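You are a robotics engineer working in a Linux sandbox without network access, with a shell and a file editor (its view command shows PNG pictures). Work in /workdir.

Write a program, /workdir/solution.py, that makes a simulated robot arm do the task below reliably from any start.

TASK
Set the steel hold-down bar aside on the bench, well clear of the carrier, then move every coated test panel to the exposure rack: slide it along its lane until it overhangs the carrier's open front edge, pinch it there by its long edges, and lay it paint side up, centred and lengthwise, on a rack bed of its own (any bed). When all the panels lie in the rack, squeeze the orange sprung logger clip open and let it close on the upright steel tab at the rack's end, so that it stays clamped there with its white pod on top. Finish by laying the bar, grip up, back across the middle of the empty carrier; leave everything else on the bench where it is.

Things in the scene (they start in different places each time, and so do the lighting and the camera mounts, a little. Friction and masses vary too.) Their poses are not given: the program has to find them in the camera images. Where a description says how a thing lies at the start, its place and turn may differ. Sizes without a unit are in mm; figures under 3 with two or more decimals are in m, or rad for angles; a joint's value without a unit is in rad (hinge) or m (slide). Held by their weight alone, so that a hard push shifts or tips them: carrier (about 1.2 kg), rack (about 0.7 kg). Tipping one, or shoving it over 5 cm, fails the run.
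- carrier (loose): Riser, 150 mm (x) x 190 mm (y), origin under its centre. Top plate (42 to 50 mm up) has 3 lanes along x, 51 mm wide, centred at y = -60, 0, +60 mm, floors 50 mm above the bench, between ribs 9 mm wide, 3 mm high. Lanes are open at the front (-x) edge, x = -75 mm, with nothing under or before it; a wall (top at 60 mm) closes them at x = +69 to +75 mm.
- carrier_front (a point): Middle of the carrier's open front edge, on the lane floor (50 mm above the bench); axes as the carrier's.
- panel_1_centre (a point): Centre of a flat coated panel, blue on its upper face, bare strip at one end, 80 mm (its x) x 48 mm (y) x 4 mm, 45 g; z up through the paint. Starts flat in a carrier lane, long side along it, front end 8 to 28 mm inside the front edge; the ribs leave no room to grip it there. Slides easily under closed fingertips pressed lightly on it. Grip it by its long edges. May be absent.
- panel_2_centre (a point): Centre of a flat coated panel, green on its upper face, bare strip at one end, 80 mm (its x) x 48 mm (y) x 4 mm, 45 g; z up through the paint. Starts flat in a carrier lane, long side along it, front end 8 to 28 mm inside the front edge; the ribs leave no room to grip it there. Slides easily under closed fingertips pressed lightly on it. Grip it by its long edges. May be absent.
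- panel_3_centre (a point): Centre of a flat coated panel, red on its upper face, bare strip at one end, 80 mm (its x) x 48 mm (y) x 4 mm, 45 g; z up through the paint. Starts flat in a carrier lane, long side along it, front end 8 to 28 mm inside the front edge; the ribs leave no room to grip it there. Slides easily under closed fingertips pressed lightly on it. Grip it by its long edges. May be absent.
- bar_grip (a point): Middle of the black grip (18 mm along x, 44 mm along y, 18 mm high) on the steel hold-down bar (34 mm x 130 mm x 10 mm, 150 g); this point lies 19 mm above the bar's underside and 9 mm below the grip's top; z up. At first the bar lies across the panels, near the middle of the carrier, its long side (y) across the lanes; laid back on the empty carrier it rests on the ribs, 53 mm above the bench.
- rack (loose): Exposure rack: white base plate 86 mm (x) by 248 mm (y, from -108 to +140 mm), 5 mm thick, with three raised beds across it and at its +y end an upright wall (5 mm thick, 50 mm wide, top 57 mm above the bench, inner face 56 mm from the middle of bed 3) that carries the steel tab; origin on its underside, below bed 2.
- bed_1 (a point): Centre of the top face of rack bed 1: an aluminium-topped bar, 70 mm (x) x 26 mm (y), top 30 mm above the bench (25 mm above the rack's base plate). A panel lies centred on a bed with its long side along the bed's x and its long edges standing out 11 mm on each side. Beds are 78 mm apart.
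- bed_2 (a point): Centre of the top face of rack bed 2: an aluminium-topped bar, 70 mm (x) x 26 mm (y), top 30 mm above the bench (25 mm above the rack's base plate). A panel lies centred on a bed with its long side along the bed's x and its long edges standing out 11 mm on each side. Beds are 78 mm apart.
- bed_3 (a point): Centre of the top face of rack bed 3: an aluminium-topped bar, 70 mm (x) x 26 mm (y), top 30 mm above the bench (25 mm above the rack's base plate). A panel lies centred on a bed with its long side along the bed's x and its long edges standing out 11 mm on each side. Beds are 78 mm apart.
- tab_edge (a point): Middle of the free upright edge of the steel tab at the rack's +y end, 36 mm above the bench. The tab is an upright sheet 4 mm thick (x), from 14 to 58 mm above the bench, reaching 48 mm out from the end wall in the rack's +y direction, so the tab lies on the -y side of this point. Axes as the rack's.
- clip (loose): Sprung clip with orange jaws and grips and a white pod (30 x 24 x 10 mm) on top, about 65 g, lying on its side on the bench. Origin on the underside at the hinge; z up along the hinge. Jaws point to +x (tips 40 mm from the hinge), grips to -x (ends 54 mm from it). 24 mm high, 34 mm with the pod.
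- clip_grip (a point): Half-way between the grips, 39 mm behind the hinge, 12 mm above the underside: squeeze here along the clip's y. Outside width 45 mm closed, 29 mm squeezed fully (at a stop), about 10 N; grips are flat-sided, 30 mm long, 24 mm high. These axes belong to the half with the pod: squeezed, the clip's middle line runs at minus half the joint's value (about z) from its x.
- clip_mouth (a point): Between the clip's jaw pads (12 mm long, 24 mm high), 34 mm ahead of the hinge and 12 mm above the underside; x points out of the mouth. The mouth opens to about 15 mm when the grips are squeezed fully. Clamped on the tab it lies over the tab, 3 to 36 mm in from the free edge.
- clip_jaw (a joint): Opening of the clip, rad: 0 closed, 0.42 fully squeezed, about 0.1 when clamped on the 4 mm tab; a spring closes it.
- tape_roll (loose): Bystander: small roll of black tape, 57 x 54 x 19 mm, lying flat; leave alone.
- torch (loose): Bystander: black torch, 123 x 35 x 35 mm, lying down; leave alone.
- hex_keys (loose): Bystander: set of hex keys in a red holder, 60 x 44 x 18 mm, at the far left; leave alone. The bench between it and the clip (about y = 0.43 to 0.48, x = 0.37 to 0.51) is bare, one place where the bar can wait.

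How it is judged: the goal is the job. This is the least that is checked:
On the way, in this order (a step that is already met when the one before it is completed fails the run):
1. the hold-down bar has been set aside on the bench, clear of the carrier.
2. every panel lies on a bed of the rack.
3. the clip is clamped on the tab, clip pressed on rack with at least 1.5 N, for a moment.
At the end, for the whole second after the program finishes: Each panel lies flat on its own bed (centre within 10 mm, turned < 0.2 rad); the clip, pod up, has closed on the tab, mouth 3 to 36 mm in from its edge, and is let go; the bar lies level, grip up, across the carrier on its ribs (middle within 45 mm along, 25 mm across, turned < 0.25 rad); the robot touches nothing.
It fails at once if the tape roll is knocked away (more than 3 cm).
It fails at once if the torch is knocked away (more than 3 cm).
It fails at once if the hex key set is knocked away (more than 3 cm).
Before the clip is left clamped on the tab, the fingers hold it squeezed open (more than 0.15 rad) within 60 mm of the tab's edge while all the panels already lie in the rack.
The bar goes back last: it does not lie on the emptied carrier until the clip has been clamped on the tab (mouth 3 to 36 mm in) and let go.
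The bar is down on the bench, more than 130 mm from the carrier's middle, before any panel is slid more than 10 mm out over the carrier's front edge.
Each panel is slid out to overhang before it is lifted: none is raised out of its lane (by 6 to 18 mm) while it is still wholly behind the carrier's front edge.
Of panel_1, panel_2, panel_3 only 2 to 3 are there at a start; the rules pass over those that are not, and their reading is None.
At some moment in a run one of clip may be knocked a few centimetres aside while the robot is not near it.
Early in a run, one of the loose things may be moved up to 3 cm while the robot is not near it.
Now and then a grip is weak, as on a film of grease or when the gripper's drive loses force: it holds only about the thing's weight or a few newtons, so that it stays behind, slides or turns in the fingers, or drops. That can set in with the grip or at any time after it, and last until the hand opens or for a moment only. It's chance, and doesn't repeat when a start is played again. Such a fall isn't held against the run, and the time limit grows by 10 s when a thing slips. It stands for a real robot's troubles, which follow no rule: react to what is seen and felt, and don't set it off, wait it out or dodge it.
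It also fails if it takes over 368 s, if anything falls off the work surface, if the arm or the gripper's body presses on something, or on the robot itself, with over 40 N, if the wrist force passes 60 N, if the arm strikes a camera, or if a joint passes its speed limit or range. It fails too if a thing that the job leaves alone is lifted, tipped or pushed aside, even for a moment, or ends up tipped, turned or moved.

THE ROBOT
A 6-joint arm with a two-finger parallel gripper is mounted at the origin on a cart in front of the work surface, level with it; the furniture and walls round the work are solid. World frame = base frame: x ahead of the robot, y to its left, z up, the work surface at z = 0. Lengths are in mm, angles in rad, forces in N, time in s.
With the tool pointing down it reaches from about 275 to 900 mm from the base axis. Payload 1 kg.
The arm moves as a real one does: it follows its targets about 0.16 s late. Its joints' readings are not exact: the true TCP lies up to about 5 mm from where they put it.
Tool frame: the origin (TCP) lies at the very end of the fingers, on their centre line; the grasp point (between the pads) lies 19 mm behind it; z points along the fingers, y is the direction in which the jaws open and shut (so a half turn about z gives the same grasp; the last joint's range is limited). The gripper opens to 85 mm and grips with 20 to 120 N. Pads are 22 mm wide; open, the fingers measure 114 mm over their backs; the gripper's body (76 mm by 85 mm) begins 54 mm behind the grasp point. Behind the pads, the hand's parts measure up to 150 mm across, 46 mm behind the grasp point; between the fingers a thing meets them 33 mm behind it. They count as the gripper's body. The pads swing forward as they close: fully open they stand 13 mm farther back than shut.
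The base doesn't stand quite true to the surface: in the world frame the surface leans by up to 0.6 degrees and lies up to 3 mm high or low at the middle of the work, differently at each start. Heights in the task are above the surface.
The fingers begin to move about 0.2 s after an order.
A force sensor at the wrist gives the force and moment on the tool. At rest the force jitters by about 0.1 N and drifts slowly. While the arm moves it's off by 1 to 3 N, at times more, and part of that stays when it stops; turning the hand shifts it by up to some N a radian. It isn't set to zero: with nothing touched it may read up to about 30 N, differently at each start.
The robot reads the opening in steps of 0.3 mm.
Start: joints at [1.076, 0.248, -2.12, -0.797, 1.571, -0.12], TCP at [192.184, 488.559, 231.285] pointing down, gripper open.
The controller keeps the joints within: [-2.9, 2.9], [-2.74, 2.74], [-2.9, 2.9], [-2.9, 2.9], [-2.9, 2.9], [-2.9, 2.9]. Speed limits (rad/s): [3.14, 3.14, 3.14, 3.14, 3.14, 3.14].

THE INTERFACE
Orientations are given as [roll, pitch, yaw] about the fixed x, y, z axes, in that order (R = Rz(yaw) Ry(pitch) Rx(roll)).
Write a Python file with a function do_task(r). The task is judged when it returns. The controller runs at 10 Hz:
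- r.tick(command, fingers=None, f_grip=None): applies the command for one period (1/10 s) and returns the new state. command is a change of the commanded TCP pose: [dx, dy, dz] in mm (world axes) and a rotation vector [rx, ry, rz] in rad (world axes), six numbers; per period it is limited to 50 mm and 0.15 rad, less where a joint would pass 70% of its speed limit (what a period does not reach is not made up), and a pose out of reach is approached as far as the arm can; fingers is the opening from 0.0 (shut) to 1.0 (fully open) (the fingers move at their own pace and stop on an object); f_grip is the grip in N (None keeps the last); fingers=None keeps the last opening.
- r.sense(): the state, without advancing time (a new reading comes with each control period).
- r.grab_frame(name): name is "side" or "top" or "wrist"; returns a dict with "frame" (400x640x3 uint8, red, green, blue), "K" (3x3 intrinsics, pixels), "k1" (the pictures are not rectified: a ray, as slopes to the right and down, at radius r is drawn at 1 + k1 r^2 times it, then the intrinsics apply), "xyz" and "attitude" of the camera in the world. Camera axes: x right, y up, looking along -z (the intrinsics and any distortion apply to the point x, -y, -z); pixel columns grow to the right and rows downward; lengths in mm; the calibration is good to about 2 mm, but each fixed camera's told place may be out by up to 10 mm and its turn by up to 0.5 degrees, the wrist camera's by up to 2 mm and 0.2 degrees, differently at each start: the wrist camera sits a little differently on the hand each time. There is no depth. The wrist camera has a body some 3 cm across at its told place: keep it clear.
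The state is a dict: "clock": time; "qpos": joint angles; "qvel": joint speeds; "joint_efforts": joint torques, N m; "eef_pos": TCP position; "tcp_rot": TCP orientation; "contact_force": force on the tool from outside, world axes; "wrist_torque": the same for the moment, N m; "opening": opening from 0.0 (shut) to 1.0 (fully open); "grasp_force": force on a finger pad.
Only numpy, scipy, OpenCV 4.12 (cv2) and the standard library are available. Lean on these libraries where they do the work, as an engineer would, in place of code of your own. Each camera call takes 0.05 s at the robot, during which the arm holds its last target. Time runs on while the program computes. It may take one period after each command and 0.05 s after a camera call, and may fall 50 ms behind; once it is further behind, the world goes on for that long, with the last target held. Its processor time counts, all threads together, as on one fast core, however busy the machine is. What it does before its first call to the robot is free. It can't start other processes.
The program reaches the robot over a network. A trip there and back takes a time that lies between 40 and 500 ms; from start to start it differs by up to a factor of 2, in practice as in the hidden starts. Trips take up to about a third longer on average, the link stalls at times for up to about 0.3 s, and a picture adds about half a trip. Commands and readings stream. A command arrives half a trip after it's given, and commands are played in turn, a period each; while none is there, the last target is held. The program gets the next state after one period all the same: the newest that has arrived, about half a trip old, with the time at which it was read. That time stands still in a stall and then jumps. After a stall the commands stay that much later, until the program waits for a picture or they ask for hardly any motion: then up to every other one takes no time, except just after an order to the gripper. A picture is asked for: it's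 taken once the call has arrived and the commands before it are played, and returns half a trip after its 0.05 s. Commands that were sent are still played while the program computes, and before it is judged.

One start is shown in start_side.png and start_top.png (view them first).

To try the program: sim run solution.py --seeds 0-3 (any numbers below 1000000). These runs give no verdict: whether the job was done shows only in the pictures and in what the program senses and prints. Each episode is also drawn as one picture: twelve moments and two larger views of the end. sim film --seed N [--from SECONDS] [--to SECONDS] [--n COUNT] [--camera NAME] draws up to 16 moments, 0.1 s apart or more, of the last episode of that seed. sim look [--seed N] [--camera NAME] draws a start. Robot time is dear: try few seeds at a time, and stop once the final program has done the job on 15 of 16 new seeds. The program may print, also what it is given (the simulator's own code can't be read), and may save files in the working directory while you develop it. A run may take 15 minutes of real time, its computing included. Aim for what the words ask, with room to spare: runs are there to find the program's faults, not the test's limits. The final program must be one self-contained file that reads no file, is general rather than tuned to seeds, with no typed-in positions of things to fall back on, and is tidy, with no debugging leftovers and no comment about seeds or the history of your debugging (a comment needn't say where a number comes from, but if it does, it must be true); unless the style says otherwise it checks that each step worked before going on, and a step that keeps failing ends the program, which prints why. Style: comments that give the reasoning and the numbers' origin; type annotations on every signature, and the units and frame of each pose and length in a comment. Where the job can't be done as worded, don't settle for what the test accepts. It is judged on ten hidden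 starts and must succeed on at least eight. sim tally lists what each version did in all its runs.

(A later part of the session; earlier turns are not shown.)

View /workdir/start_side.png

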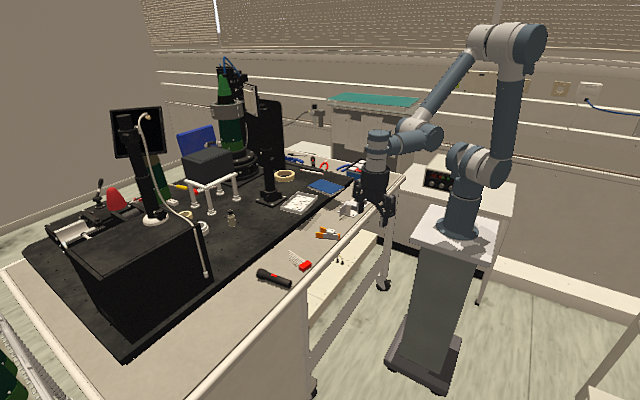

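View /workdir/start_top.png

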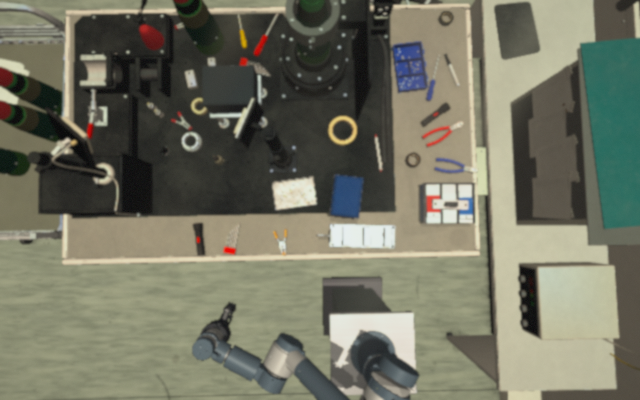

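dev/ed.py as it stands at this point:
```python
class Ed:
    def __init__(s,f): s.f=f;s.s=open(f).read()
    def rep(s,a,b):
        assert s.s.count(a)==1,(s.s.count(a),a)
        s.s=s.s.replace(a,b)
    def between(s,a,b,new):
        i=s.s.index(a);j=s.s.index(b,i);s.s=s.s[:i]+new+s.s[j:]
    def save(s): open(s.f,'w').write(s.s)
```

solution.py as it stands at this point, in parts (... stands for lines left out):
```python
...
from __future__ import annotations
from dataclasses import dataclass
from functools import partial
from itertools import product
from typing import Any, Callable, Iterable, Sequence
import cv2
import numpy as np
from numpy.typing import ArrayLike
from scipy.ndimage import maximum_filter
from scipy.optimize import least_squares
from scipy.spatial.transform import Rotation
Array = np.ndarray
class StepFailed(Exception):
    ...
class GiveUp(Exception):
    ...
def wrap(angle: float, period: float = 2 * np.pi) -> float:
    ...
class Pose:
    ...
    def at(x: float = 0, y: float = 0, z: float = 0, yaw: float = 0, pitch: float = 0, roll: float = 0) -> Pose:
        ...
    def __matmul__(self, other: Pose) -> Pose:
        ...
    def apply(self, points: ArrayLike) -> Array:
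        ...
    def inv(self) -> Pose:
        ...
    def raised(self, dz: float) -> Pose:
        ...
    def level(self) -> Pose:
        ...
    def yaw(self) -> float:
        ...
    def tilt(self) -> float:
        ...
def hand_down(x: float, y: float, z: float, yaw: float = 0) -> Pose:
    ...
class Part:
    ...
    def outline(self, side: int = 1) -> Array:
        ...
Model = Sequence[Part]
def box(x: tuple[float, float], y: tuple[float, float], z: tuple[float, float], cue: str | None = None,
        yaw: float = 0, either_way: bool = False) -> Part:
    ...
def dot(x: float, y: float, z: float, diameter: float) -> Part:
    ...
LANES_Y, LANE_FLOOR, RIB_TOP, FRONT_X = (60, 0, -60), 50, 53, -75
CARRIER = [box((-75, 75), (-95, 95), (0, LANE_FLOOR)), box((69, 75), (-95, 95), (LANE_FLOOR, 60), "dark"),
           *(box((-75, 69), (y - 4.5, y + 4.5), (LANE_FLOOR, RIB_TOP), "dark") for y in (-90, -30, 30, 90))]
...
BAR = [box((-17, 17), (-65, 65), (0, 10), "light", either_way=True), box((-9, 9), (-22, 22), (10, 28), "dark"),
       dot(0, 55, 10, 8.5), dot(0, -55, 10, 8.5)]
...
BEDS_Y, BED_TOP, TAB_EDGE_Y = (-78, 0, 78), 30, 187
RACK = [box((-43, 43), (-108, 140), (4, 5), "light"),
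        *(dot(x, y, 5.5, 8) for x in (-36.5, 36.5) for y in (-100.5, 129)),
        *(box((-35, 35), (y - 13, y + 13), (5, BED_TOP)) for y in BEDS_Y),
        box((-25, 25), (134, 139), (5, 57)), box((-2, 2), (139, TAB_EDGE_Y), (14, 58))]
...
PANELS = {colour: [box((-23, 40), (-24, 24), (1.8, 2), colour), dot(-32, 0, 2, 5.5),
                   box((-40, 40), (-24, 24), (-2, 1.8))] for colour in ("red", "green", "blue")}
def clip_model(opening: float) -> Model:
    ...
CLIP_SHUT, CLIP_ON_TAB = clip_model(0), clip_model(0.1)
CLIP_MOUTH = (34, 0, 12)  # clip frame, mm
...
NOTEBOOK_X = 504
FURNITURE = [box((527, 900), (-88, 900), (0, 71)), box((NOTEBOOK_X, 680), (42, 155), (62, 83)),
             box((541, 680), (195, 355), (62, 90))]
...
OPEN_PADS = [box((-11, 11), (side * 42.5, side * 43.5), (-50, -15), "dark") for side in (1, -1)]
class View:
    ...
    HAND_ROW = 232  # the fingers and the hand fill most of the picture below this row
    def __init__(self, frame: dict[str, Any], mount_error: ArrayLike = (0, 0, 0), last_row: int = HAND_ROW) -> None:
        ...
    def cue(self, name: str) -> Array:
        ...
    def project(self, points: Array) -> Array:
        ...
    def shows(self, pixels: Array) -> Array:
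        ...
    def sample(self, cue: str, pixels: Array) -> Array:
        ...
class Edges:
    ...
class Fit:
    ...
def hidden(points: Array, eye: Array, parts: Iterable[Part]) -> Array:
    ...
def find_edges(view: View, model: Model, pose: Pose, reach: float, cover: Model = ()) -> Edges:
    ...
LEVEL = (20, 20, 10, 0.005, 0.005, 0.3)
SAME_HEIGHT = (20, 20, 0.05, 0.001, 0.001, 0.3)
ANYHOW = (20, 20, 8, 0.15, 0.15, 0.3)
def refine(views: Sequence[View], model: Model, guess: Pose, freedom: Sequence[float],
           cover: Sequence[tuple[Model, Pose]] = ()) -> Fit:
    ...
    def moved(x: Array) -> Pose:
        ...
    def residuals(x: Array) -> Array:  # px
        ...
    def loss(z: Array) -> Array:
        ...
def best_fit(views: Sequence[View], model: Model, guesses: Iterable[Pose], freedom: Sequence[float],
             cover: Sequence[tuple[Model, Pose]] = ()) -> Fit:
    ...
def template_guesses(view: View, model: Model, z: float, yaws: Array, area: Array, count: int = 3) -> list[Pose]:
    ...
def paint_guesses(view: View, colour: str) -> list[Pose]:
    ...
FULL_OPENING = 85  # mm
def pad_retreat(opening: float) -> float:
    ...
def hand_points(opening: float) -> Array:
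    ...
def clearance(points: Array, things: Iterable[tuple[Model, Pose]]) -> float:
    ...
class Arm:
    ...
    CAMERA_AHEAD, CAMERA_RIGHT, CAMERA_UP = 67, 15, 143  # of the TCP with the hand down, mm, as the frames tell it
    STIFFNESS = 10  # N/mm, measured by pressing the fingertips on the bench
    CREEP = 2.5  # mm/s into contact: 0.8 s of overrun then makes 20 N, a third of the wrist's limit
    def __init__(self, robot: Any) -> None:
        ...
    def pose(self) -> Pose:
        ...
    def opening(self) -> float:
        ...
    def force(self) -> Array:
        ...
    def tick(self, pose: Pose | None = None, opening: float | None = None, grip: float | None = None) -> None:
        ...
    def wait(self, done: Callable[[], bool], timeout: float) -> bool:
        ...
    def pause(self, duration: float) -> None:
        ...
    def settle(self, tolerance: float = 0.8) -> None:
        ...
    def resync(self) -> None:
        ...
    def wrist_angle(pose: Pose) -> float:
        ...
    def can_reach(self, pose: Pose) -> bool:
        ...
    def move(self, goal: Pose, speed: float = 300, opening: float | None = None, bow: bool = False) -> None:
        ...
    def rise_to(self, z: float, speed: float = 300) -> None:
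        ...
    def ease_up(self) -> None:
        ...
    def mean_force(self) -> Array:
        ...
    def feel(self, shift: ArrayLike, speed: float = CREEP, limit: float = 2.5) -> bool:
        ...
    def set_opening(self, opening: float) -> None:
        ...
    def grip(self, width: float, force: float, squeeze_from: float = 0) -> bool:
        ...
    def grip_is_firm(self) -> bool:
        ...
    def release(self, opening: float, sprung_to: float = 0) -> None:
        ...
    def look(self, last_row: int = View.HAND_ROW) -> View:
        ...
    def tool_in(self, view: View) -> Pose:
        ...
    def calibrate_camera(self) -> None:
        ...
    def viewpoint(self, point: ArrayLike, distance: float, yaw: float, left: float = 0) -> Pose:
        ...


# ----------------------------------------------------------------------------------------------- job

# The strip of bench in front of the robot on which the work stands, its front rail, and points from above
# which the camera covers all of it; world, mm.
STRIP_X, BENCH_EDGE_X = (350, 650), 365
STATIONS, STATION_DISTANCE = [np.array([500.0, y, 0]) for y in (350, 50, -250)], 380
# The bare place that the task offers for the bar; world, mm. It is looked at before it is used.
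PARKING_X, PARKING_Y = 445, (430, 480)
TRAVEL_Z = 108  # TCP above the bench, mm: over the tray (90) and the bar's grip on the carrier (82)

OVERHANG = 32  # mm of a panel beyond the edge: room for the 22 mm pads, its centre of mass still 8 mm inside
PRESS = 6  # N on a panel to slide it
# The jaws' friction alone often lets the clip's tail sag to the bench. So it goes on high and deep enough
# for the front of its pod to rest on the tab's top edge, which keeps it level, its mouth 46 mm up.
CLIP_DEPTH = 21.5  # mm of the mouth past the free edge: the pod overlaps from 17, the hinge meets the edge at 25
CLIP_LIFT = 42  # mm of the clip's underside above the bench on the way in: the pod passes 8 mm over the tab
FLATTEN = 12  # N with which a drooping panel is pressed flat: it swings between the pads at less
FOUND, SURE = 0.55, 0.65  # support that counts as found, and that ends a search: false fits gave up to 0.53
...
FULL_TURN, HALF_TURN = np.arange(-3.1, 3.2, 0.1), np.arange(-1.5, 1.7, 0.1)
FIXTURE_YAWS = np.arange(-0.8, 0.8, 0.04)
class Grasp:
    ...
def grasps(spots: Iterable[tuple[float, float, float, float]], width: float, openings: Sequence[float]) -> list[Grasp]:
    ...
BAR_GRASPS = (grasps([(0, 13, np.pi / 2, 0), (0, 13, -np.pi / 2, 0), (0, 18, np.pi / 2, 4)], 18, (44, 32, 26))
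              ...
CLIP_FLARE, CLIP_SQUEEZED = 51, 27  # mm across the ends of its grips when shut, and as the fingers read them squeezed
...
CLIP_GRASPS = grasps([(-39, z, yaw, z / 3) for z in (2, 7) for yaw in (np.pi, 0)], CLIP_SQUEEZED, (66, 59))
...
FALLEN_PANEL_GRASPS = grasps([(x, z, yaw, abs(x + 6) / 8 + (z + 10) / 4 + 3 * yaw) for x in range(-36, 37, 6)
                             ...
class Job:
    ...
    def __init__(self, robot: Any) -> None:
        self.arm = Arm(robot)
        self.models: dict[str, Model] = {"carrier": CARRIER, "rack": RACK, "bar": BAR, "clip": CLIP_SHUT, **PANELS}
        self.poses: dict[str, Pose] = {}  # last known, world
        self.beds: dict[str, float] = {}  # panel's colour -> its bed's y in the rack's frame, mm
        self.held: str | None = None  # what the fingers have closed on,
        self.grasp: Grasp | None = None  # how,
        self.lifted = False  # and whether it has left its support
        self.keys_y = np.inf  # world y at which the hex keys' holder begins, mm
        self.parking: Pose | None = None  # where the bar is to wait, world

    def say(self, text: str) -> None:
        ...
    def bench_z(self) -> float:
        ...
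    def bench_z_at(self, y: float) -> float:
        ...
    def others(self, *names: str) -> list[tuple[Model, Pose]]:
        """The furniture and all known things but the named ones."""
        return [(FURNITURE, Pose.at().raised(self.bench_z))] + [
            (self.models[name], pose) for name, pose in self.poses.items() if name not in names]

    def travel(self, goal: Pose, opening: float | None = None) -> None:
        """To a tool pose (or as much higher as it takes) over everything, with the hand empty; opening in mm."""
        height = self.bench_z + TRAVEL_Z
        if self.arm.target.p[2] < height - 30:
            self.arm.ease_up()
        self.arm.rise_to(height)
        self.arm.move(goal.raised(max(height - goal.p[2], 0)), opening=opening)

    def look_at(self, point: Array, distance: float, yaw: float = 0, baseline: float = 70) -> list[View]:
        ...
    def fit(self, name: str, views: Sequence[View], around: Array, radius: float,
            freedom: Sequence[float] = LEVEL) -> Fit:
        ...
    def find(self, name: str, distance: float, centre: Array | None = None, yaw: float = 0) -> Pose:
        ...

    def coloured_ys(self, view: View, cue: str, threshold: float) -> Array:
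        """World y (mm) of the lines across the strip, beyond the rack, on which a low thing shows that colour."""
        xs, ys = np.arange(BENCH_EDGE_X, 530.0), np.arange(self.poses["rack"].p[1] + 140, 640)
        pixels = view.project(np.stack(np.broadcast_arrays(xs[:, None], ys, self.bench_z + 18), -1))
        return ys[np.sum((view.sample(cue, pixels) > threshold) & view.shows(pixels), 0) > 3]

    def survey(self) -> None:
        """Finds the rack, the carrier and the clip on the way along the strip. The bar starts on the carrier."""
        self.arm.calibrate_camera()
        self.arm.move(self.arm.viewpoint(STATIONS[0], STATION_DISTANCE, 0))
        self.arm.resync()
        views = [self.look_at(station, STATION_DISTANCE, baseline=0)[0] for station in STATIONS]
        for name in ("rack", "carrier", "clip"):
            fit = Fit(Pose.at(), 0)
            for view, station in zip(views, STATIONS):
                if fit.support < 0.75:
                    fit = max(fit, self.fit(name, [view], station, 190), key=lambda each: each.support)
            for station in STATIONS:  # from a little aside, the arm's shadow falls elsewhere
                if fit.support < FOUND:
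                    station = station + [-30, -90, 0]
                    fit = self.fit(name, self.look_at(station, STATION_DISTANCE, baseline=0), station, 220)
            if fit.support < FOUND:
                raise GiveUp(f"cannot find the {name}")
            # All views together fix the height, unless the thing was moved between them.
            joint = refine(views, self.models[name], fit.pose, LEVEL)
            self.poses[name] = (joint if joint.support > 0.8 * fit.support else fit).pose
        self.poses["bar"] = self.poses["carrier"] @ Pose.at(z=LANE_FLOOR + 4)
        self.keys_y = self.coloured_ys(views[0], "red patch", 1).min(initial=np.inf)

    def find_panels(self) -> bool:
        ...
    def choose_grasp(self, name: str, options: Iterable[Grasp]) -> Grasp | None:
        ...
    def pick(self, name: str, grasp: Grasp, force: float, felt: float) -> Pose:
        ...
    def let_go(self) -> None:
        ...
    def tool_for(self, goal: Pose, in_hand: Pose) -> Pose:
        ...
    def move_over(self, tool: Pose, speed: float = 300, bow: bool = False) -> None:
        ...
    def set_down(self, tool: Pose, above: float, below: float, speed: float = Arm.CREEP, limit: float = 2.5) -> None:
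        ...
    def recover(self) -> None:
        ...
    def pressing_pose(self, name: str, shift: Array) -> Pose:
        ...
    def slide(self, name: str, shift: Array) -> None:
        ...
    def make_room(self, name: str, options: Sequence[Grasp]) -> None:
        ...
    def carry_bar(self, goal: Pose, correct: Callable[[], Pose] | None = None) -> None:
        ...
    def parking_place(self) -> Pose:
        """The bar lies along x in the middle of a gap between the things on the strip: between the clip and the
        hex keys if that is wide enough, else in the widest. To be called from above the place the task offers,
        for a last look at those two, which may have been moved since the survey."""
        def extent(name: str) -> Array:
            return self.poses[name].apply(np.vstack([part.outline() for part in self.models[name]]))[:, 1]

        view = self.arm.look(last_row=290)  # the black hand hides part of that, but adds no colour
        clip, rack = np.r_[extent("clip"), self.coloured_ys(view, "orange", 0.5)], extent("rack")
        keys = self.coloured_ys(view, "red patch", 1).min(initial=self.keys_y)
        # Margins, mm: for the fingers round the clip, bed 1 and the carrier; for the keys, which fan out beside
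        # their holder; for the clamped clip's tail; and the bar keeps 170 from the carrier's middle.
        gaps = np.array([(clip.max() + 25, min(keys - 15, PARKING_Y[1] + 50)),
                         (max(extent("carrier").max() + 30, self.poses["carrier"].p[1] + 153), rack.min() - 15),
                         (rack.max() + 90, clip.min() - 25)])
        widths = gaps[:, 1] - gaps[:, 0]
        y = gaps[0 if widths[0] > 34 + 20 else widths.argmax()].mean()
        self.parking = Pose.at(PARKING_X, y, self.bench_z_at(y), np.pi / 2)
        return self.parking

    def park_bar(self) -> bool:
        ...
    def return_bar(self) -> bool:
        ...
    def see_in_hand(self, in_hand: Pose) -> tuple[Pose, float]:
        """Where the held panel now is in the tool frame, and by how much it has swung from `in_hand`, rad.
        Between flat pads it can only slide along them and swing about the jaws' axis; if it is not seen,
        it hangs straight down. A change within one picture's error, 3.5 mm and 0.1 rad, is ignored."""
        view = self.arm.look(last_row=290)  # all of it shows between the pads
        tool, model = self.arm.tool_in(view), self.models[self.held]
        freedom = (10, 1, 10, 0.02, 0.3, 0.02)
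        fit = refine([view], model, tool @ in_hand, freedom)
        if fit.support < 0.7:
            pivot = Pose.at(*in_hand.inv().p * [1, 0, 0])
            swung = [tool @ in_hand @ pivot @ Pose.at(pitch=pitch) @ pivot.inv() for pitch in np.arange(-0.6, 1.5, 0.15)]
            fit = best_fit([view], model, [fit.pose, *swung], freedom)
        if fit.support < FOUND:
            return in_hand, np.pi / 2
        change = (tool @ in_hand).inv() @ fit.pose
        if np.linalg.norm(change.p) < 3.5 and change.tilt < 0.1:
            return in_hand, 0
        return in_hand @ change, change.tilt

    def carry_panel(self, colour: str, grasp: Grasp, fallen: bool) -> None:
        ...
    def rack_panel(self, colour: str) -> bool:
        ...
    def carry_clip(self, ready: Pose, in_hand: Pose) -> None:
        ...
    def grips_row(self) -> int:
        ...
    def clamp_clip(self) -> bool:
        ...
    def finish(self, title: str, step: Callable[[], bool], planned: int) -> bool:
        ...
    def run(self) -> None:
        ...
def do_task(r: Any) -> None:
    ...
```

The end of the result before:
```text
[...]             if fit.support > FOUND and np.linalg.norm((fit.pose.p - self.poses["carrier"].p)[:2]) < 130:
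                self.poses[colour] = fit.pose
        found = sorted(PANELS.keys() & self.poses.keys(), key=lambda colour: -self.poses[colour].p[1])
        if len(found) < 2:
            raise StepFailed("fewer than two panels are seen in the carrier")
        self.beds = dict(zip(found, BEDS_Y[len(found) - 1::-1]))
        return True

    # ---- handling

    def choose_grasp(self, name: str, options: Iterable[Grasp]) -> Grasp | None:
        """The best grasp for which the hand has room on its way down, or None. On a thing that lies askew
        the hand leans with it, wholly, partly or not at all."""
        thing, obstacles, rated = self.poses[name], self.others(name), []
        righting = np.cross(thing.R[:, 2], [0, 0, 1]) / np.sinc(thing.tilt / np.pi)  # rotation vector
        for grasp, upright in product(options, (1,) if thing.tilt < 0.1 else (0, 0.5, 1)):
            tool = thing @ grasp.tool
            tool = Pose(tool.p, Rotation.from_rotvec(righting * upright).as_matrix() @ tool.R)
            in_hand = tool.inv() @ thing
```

```bash
cd /workdir/dev; cat > e4.py <<'E'
from ed import Ed
e=Ed('part2.py')
e.rep('''        """The furniture and all known things but the named ones."""
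        return [(FURNITURE, Pose.at().raised(self.bench_z))] + [
''','''        """The furniture, the strip from the hex keys on, and all known things but the named ones."""
        keys = box((BENCH_EDGE_X, 530), (self.keys_y, 900), (0, 18))
        return [([*FURNITURE, keys], Pose.at().raised(self.bench_z))] + [
''')
e.rep('''        self.keys_y = np.inf  # world y at which the hex keys' holder begins, mm
''','''        self.keys_y = SURVEYED_Y  # world y at which the hex keys begin, mm
''')
e.rep('''STATIONS, STATION_DISTANCE =''','''SURVEYED_Y = 640  # world, mm: the first station sees the strip up to here
STATIONS, STATION_DISTANCE =''')
e.rep('''SURVEYED_Y = 640  # world, mm: the first station sees the strip up to here
STATIONS, STATION_DISTANCE = [np.array([500.0, y, 0]) for y in (350, 50, -250)], 380
''','''STATIONS, STATION_DISTANCE = [np.array([500.0, y, 0]) for y in (350, 50, -250)], 380
SURVEYED_Y = 640  # the strip is not looked at beyond this world y, mm
''')
e.rep("+ 140, 640)","+ 140, SURVEYED_Y)")
e.rep('''        self.keys_y = self.coloured_ys(views[0], "red patch", 1).min(initial=np.inf)
''','''        self.note_keys(views[0])
''')
e.rep('''    def survey(self) -> None:
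''','''    def note_keys(self, view: View) -> None:
        """The keys fan out up to about 15 mm beside their red holder. The nearest sighting counts."""
        self.keys_y = (self.coloured_ys(view, "red patch", 1) - 15).min(initial=self.keys_y)

    def survey(self) -> None:
''')
e.rep('''        keys = self.coloured_ys(view, "red patch", 1).min(initial=self.keys_y)
        # Margins, mm: for the fingers round the clip, bed 1 and the carrier; for the keys, which fan out beside
        # their holder; for the clamped clip's tail; and the bar keeps 170 from the carrier's middle.
        gaps = np.array([(clip.max() + 25, min(keys - 15, PARKING_Y[1] + 50)),''','''        self.note_keys(view)
        # Gaps in world y, mm. Their margins leave room for the fingers round the clip, the carrier and bed 1,
        # and for the clamped clip's tail; the bar's middle keeps 170 from the carrier's.
        gaps = np.array([(clip.max() + 25, min(self.keys_y, PARKING_Y[1] + 50)),''')
e.rep('''        y = gaps[0 if widths[0] > 34 + 20 else widths.argmax()].mean()
''','''        y = gaps[0 if widths[0] > 34 + 20 else widths.argmax()].mean()  # the bar's width, and 10 mm either side
''')
e.rep('''            swung = [tool @ in_hand @ pivot @ Pose.at(pitch=pitch) @ pivot.inv() for pitch in np.arange(-0.6, 1.5, 0.15)]
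''','''            swung = [tool @ in_hand @ pivot @ Pose.at(pitch=swing) @ pivot.inv()
                     for swing in np.arange(-0.6, 1.5, 0.15)]
''')
e.rep('''        """To a tool pose (or as much higher as it takes) over everything, with the hand empty; opening in mm."""''','''        """To a tool pose (world), or as much higher as it takes to pass over everything; opening in mm."""''')
e.save()
E
python3 e4.py; cd ..; cat dev/part1.py dev/part2.py > solution.py
cat > dev/fin.sh <<'E'
cd /workdir; printf "%s\n" "$@" | xargs -P4 -I{} sh -c 'sim run solution.py --seeds {} > dev/fin_{}.txt 2>&1'; for s in "$@"; do grep -v "^1 run\|printed" dev/fin_$s.txt; done
E
bash dev/fin.sh 101 102 103 104 105 106 107 108
```

```text
seed 101: ran (198.32 s, 11.38 s of it while the program computed)
  peaks (forces smoothed over 0.04 s; joint_speed as a share of its limit): {'wrist_N': 8.68, 'joint_speed': 0.39}
      42.3 s  bar aside: done
      50.8 s  counting the panels: done
      86.7 s  red panel onto the rack: done
     124.6 s  green panel onto the rack: done
     167.7 s  clip onto the tab: done
     196.2 s  bar back: done
     196.2 s  the job is done
seed 101 drawn, picture: /workdir/pics/film_34_101.png
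seed 102: ran (248.97 s, 13.69 s of it while the program computed)
  peaks (forces smoothed over 0.04 s; joint_speed as a share of its limit): {'wrist_N': 9.87, 'joint_speed': 0.4}
      44.2 s  bar aside: done
      53.6 s  counting the panels: done
      90.8 s  red panel onto the rack: done
     133.0 s  green panel onto the rack: done
     174.4 s  blue panel onto the rack: done
     216.3 s  clip onto the tab: done
     246.8 s  bar back: done
     246.8 s  the job is done
seed 102 drawn, picture: /workdir/pics/film_35_102.png
seed 103: ran (196.19 s, 11.02 s of it while the program computed)
  peaks (forces smoothed over 0.04 s; joint_speed as a share of its limit): {'wrist_N': 8.81, 'joint_speed': 0.38}
      42.2 s  bar aside: done
      51.4 s  counting the panels: done
      87.6 s  red panel onto the rack: done
     125.2 s  green panel onto the rack: done
     167.3 s  clip onto the tab: done
     194.1 s  bar back: done
     194.1 s  the job is done
seed 103 drawn, picture: /workdir/pics/film_37_103.png
seed 104: ran (241.19 s, 13.74 s of it while the program computed)
  peaks (forces smoothed over 0.04 s; joint_speed as a share of its limit): {'wrist_N': 9.09, 'joint_speed': 0.4}
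      43.5 s  bar aside: done
      52.0 s  counting the panels: done
      90.4 s  red panel onto the rack: done
     130.2 s  green panel onto the rack: done
     169.4 s  blue panel onto the rack: done
     210.1 s  clip onto the tab: done
     239.1 s  bar back: done
     239.1 s  the job is done
seed 104 drawn, picture: /workdir/pics/film_36_104.png
seed 105: ran (220.24 s, 13.77 s of it while the program computed)
  peaks (forces smoothed over 0.04 s; joint_speed as a share of its limit): {'wrist_N': 10.83, 'joint_speed': 0.4}
      41.2 s  bar aside: done
      64.2 s  counting the panels: done
     102.6 s  red panel onto the rack: done
     126.8 s  the grip on the blue is weak: gripping again
     144.2 s  blue panel onto the rack: done
     187.8 s  clip onto the tab: done
     218.1 s  bar back: done
     218.1 s  the job is done
seed 105 drawn, picture: /workdir/pics/film_38_105.png
seed 106: ran (201.48 s, 12.0 s of it while the program computed)
  peaks (forces smoothed over 0.04 s; joint_speed as a share of its limit): {'wrist_N': 9.0, 'joint_speed': 0.39}
      43.1 s  bar aside: done
      51.8 s  counting the panels: done
      88.4 s  green panel onto the rack: done
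     112.6 s  the grip on the blue is weak: gripping again
     129.7 s  blue panel onto the rack: done
     170.5 s  clip onto the tab: done
     199.5 s  bar back: done
     199.5 s  the job is done
seed 106 drawn, picture: /workdir/pics/film_39_106.png
seed 107: ran (272.96 s, 16.48 s of it while the program computed)
  peaks (forces smoothed over 0.04 s; joint_speed as a share of its limit): {'wrist_N': 10.82, 'joint_speed': 0.4}
      41.3 s  bar aside: done
      50.6 s  counting the panels: done
      89.4 s  red panel onto the rack: done
     129.7 s  green panel onto the rack: done
     170.2 s  blue panel onto the rack: done
     177.9 s  dragging the clip clear
     230.4 s  clip onto the tab: done
     234.4 s  red panel onto the rack: done
     237.7 s  green panel onto the rack: done
     241.1 s  blue panel onto the rack: done
     270.9 s  bar back: done
     270.9 s  the job is done
seed 107 drawn, picture: /workdir/pics/film_40_107.png
seed 108: ran (244.51 s, 14.02 s of it while the program computed)
  peaks (forces smoothed over 0.04 s; joint_speed as a share of its limit): {'wrist_N': 8.91, 'joint_speed': 0.43}
      44.4 s  bar aside: done
      53.9 s  counting the panels: done
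      91.5 s  red panel onto the rack: done
     130.6 s  green panel onto the rack: done
     168.7 s  blue panel onto the rack: done
     211.9 s  clip onto the tab: done
     242.4 s  bar back: done
     242.4 s  the job is done
seed 108 drawn, picture: /workdir/pics/film_41_108.png
```

View /workdir/pics/film_38_105.png

```bash
cd /workdir; sim film --seed 105 --from 41 --to 63 --n 16 --camera wrist; sim tally | tail -4
```

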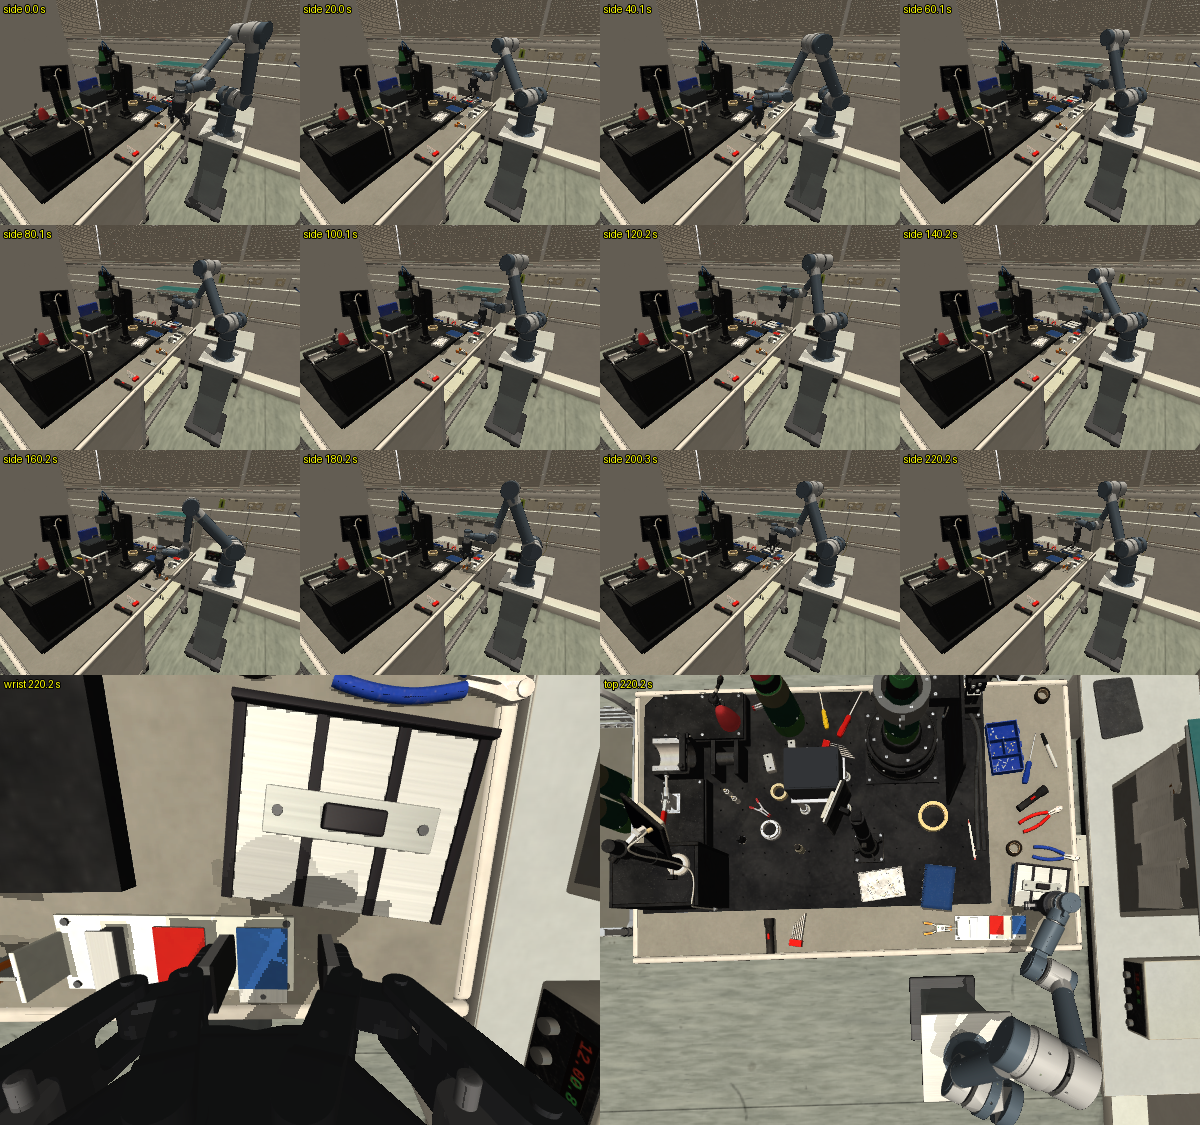

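```text
picture: /workdir/pics/part_8_105.png
version 28, dev/run_16.py: 1 runs, on seeds 16; peak wrist force 10 N, highest fall 0 mm, largest shift of a thing to be left alone 0 mm
version 29, dev/run_17.py: 1 runs, on seeds 17; peak wrist force 10 N, highest fall 0 mm, largest shift of a thing to be left alone 0 mm
version 30, dev/run_14.py: 1 runs, on seeds 14; peak wrist force 10 N, highest fall 35 mm, largest shift of a thing to be left alone 0 mm
version 31, solution.py as it stands: 8 runs, on seeds 101-108; peak wrist force 11 N, highest fall 0 mm, largest shift of a thing to be left alone 0 mm
```

View /workdir/pics/part_8_105.png

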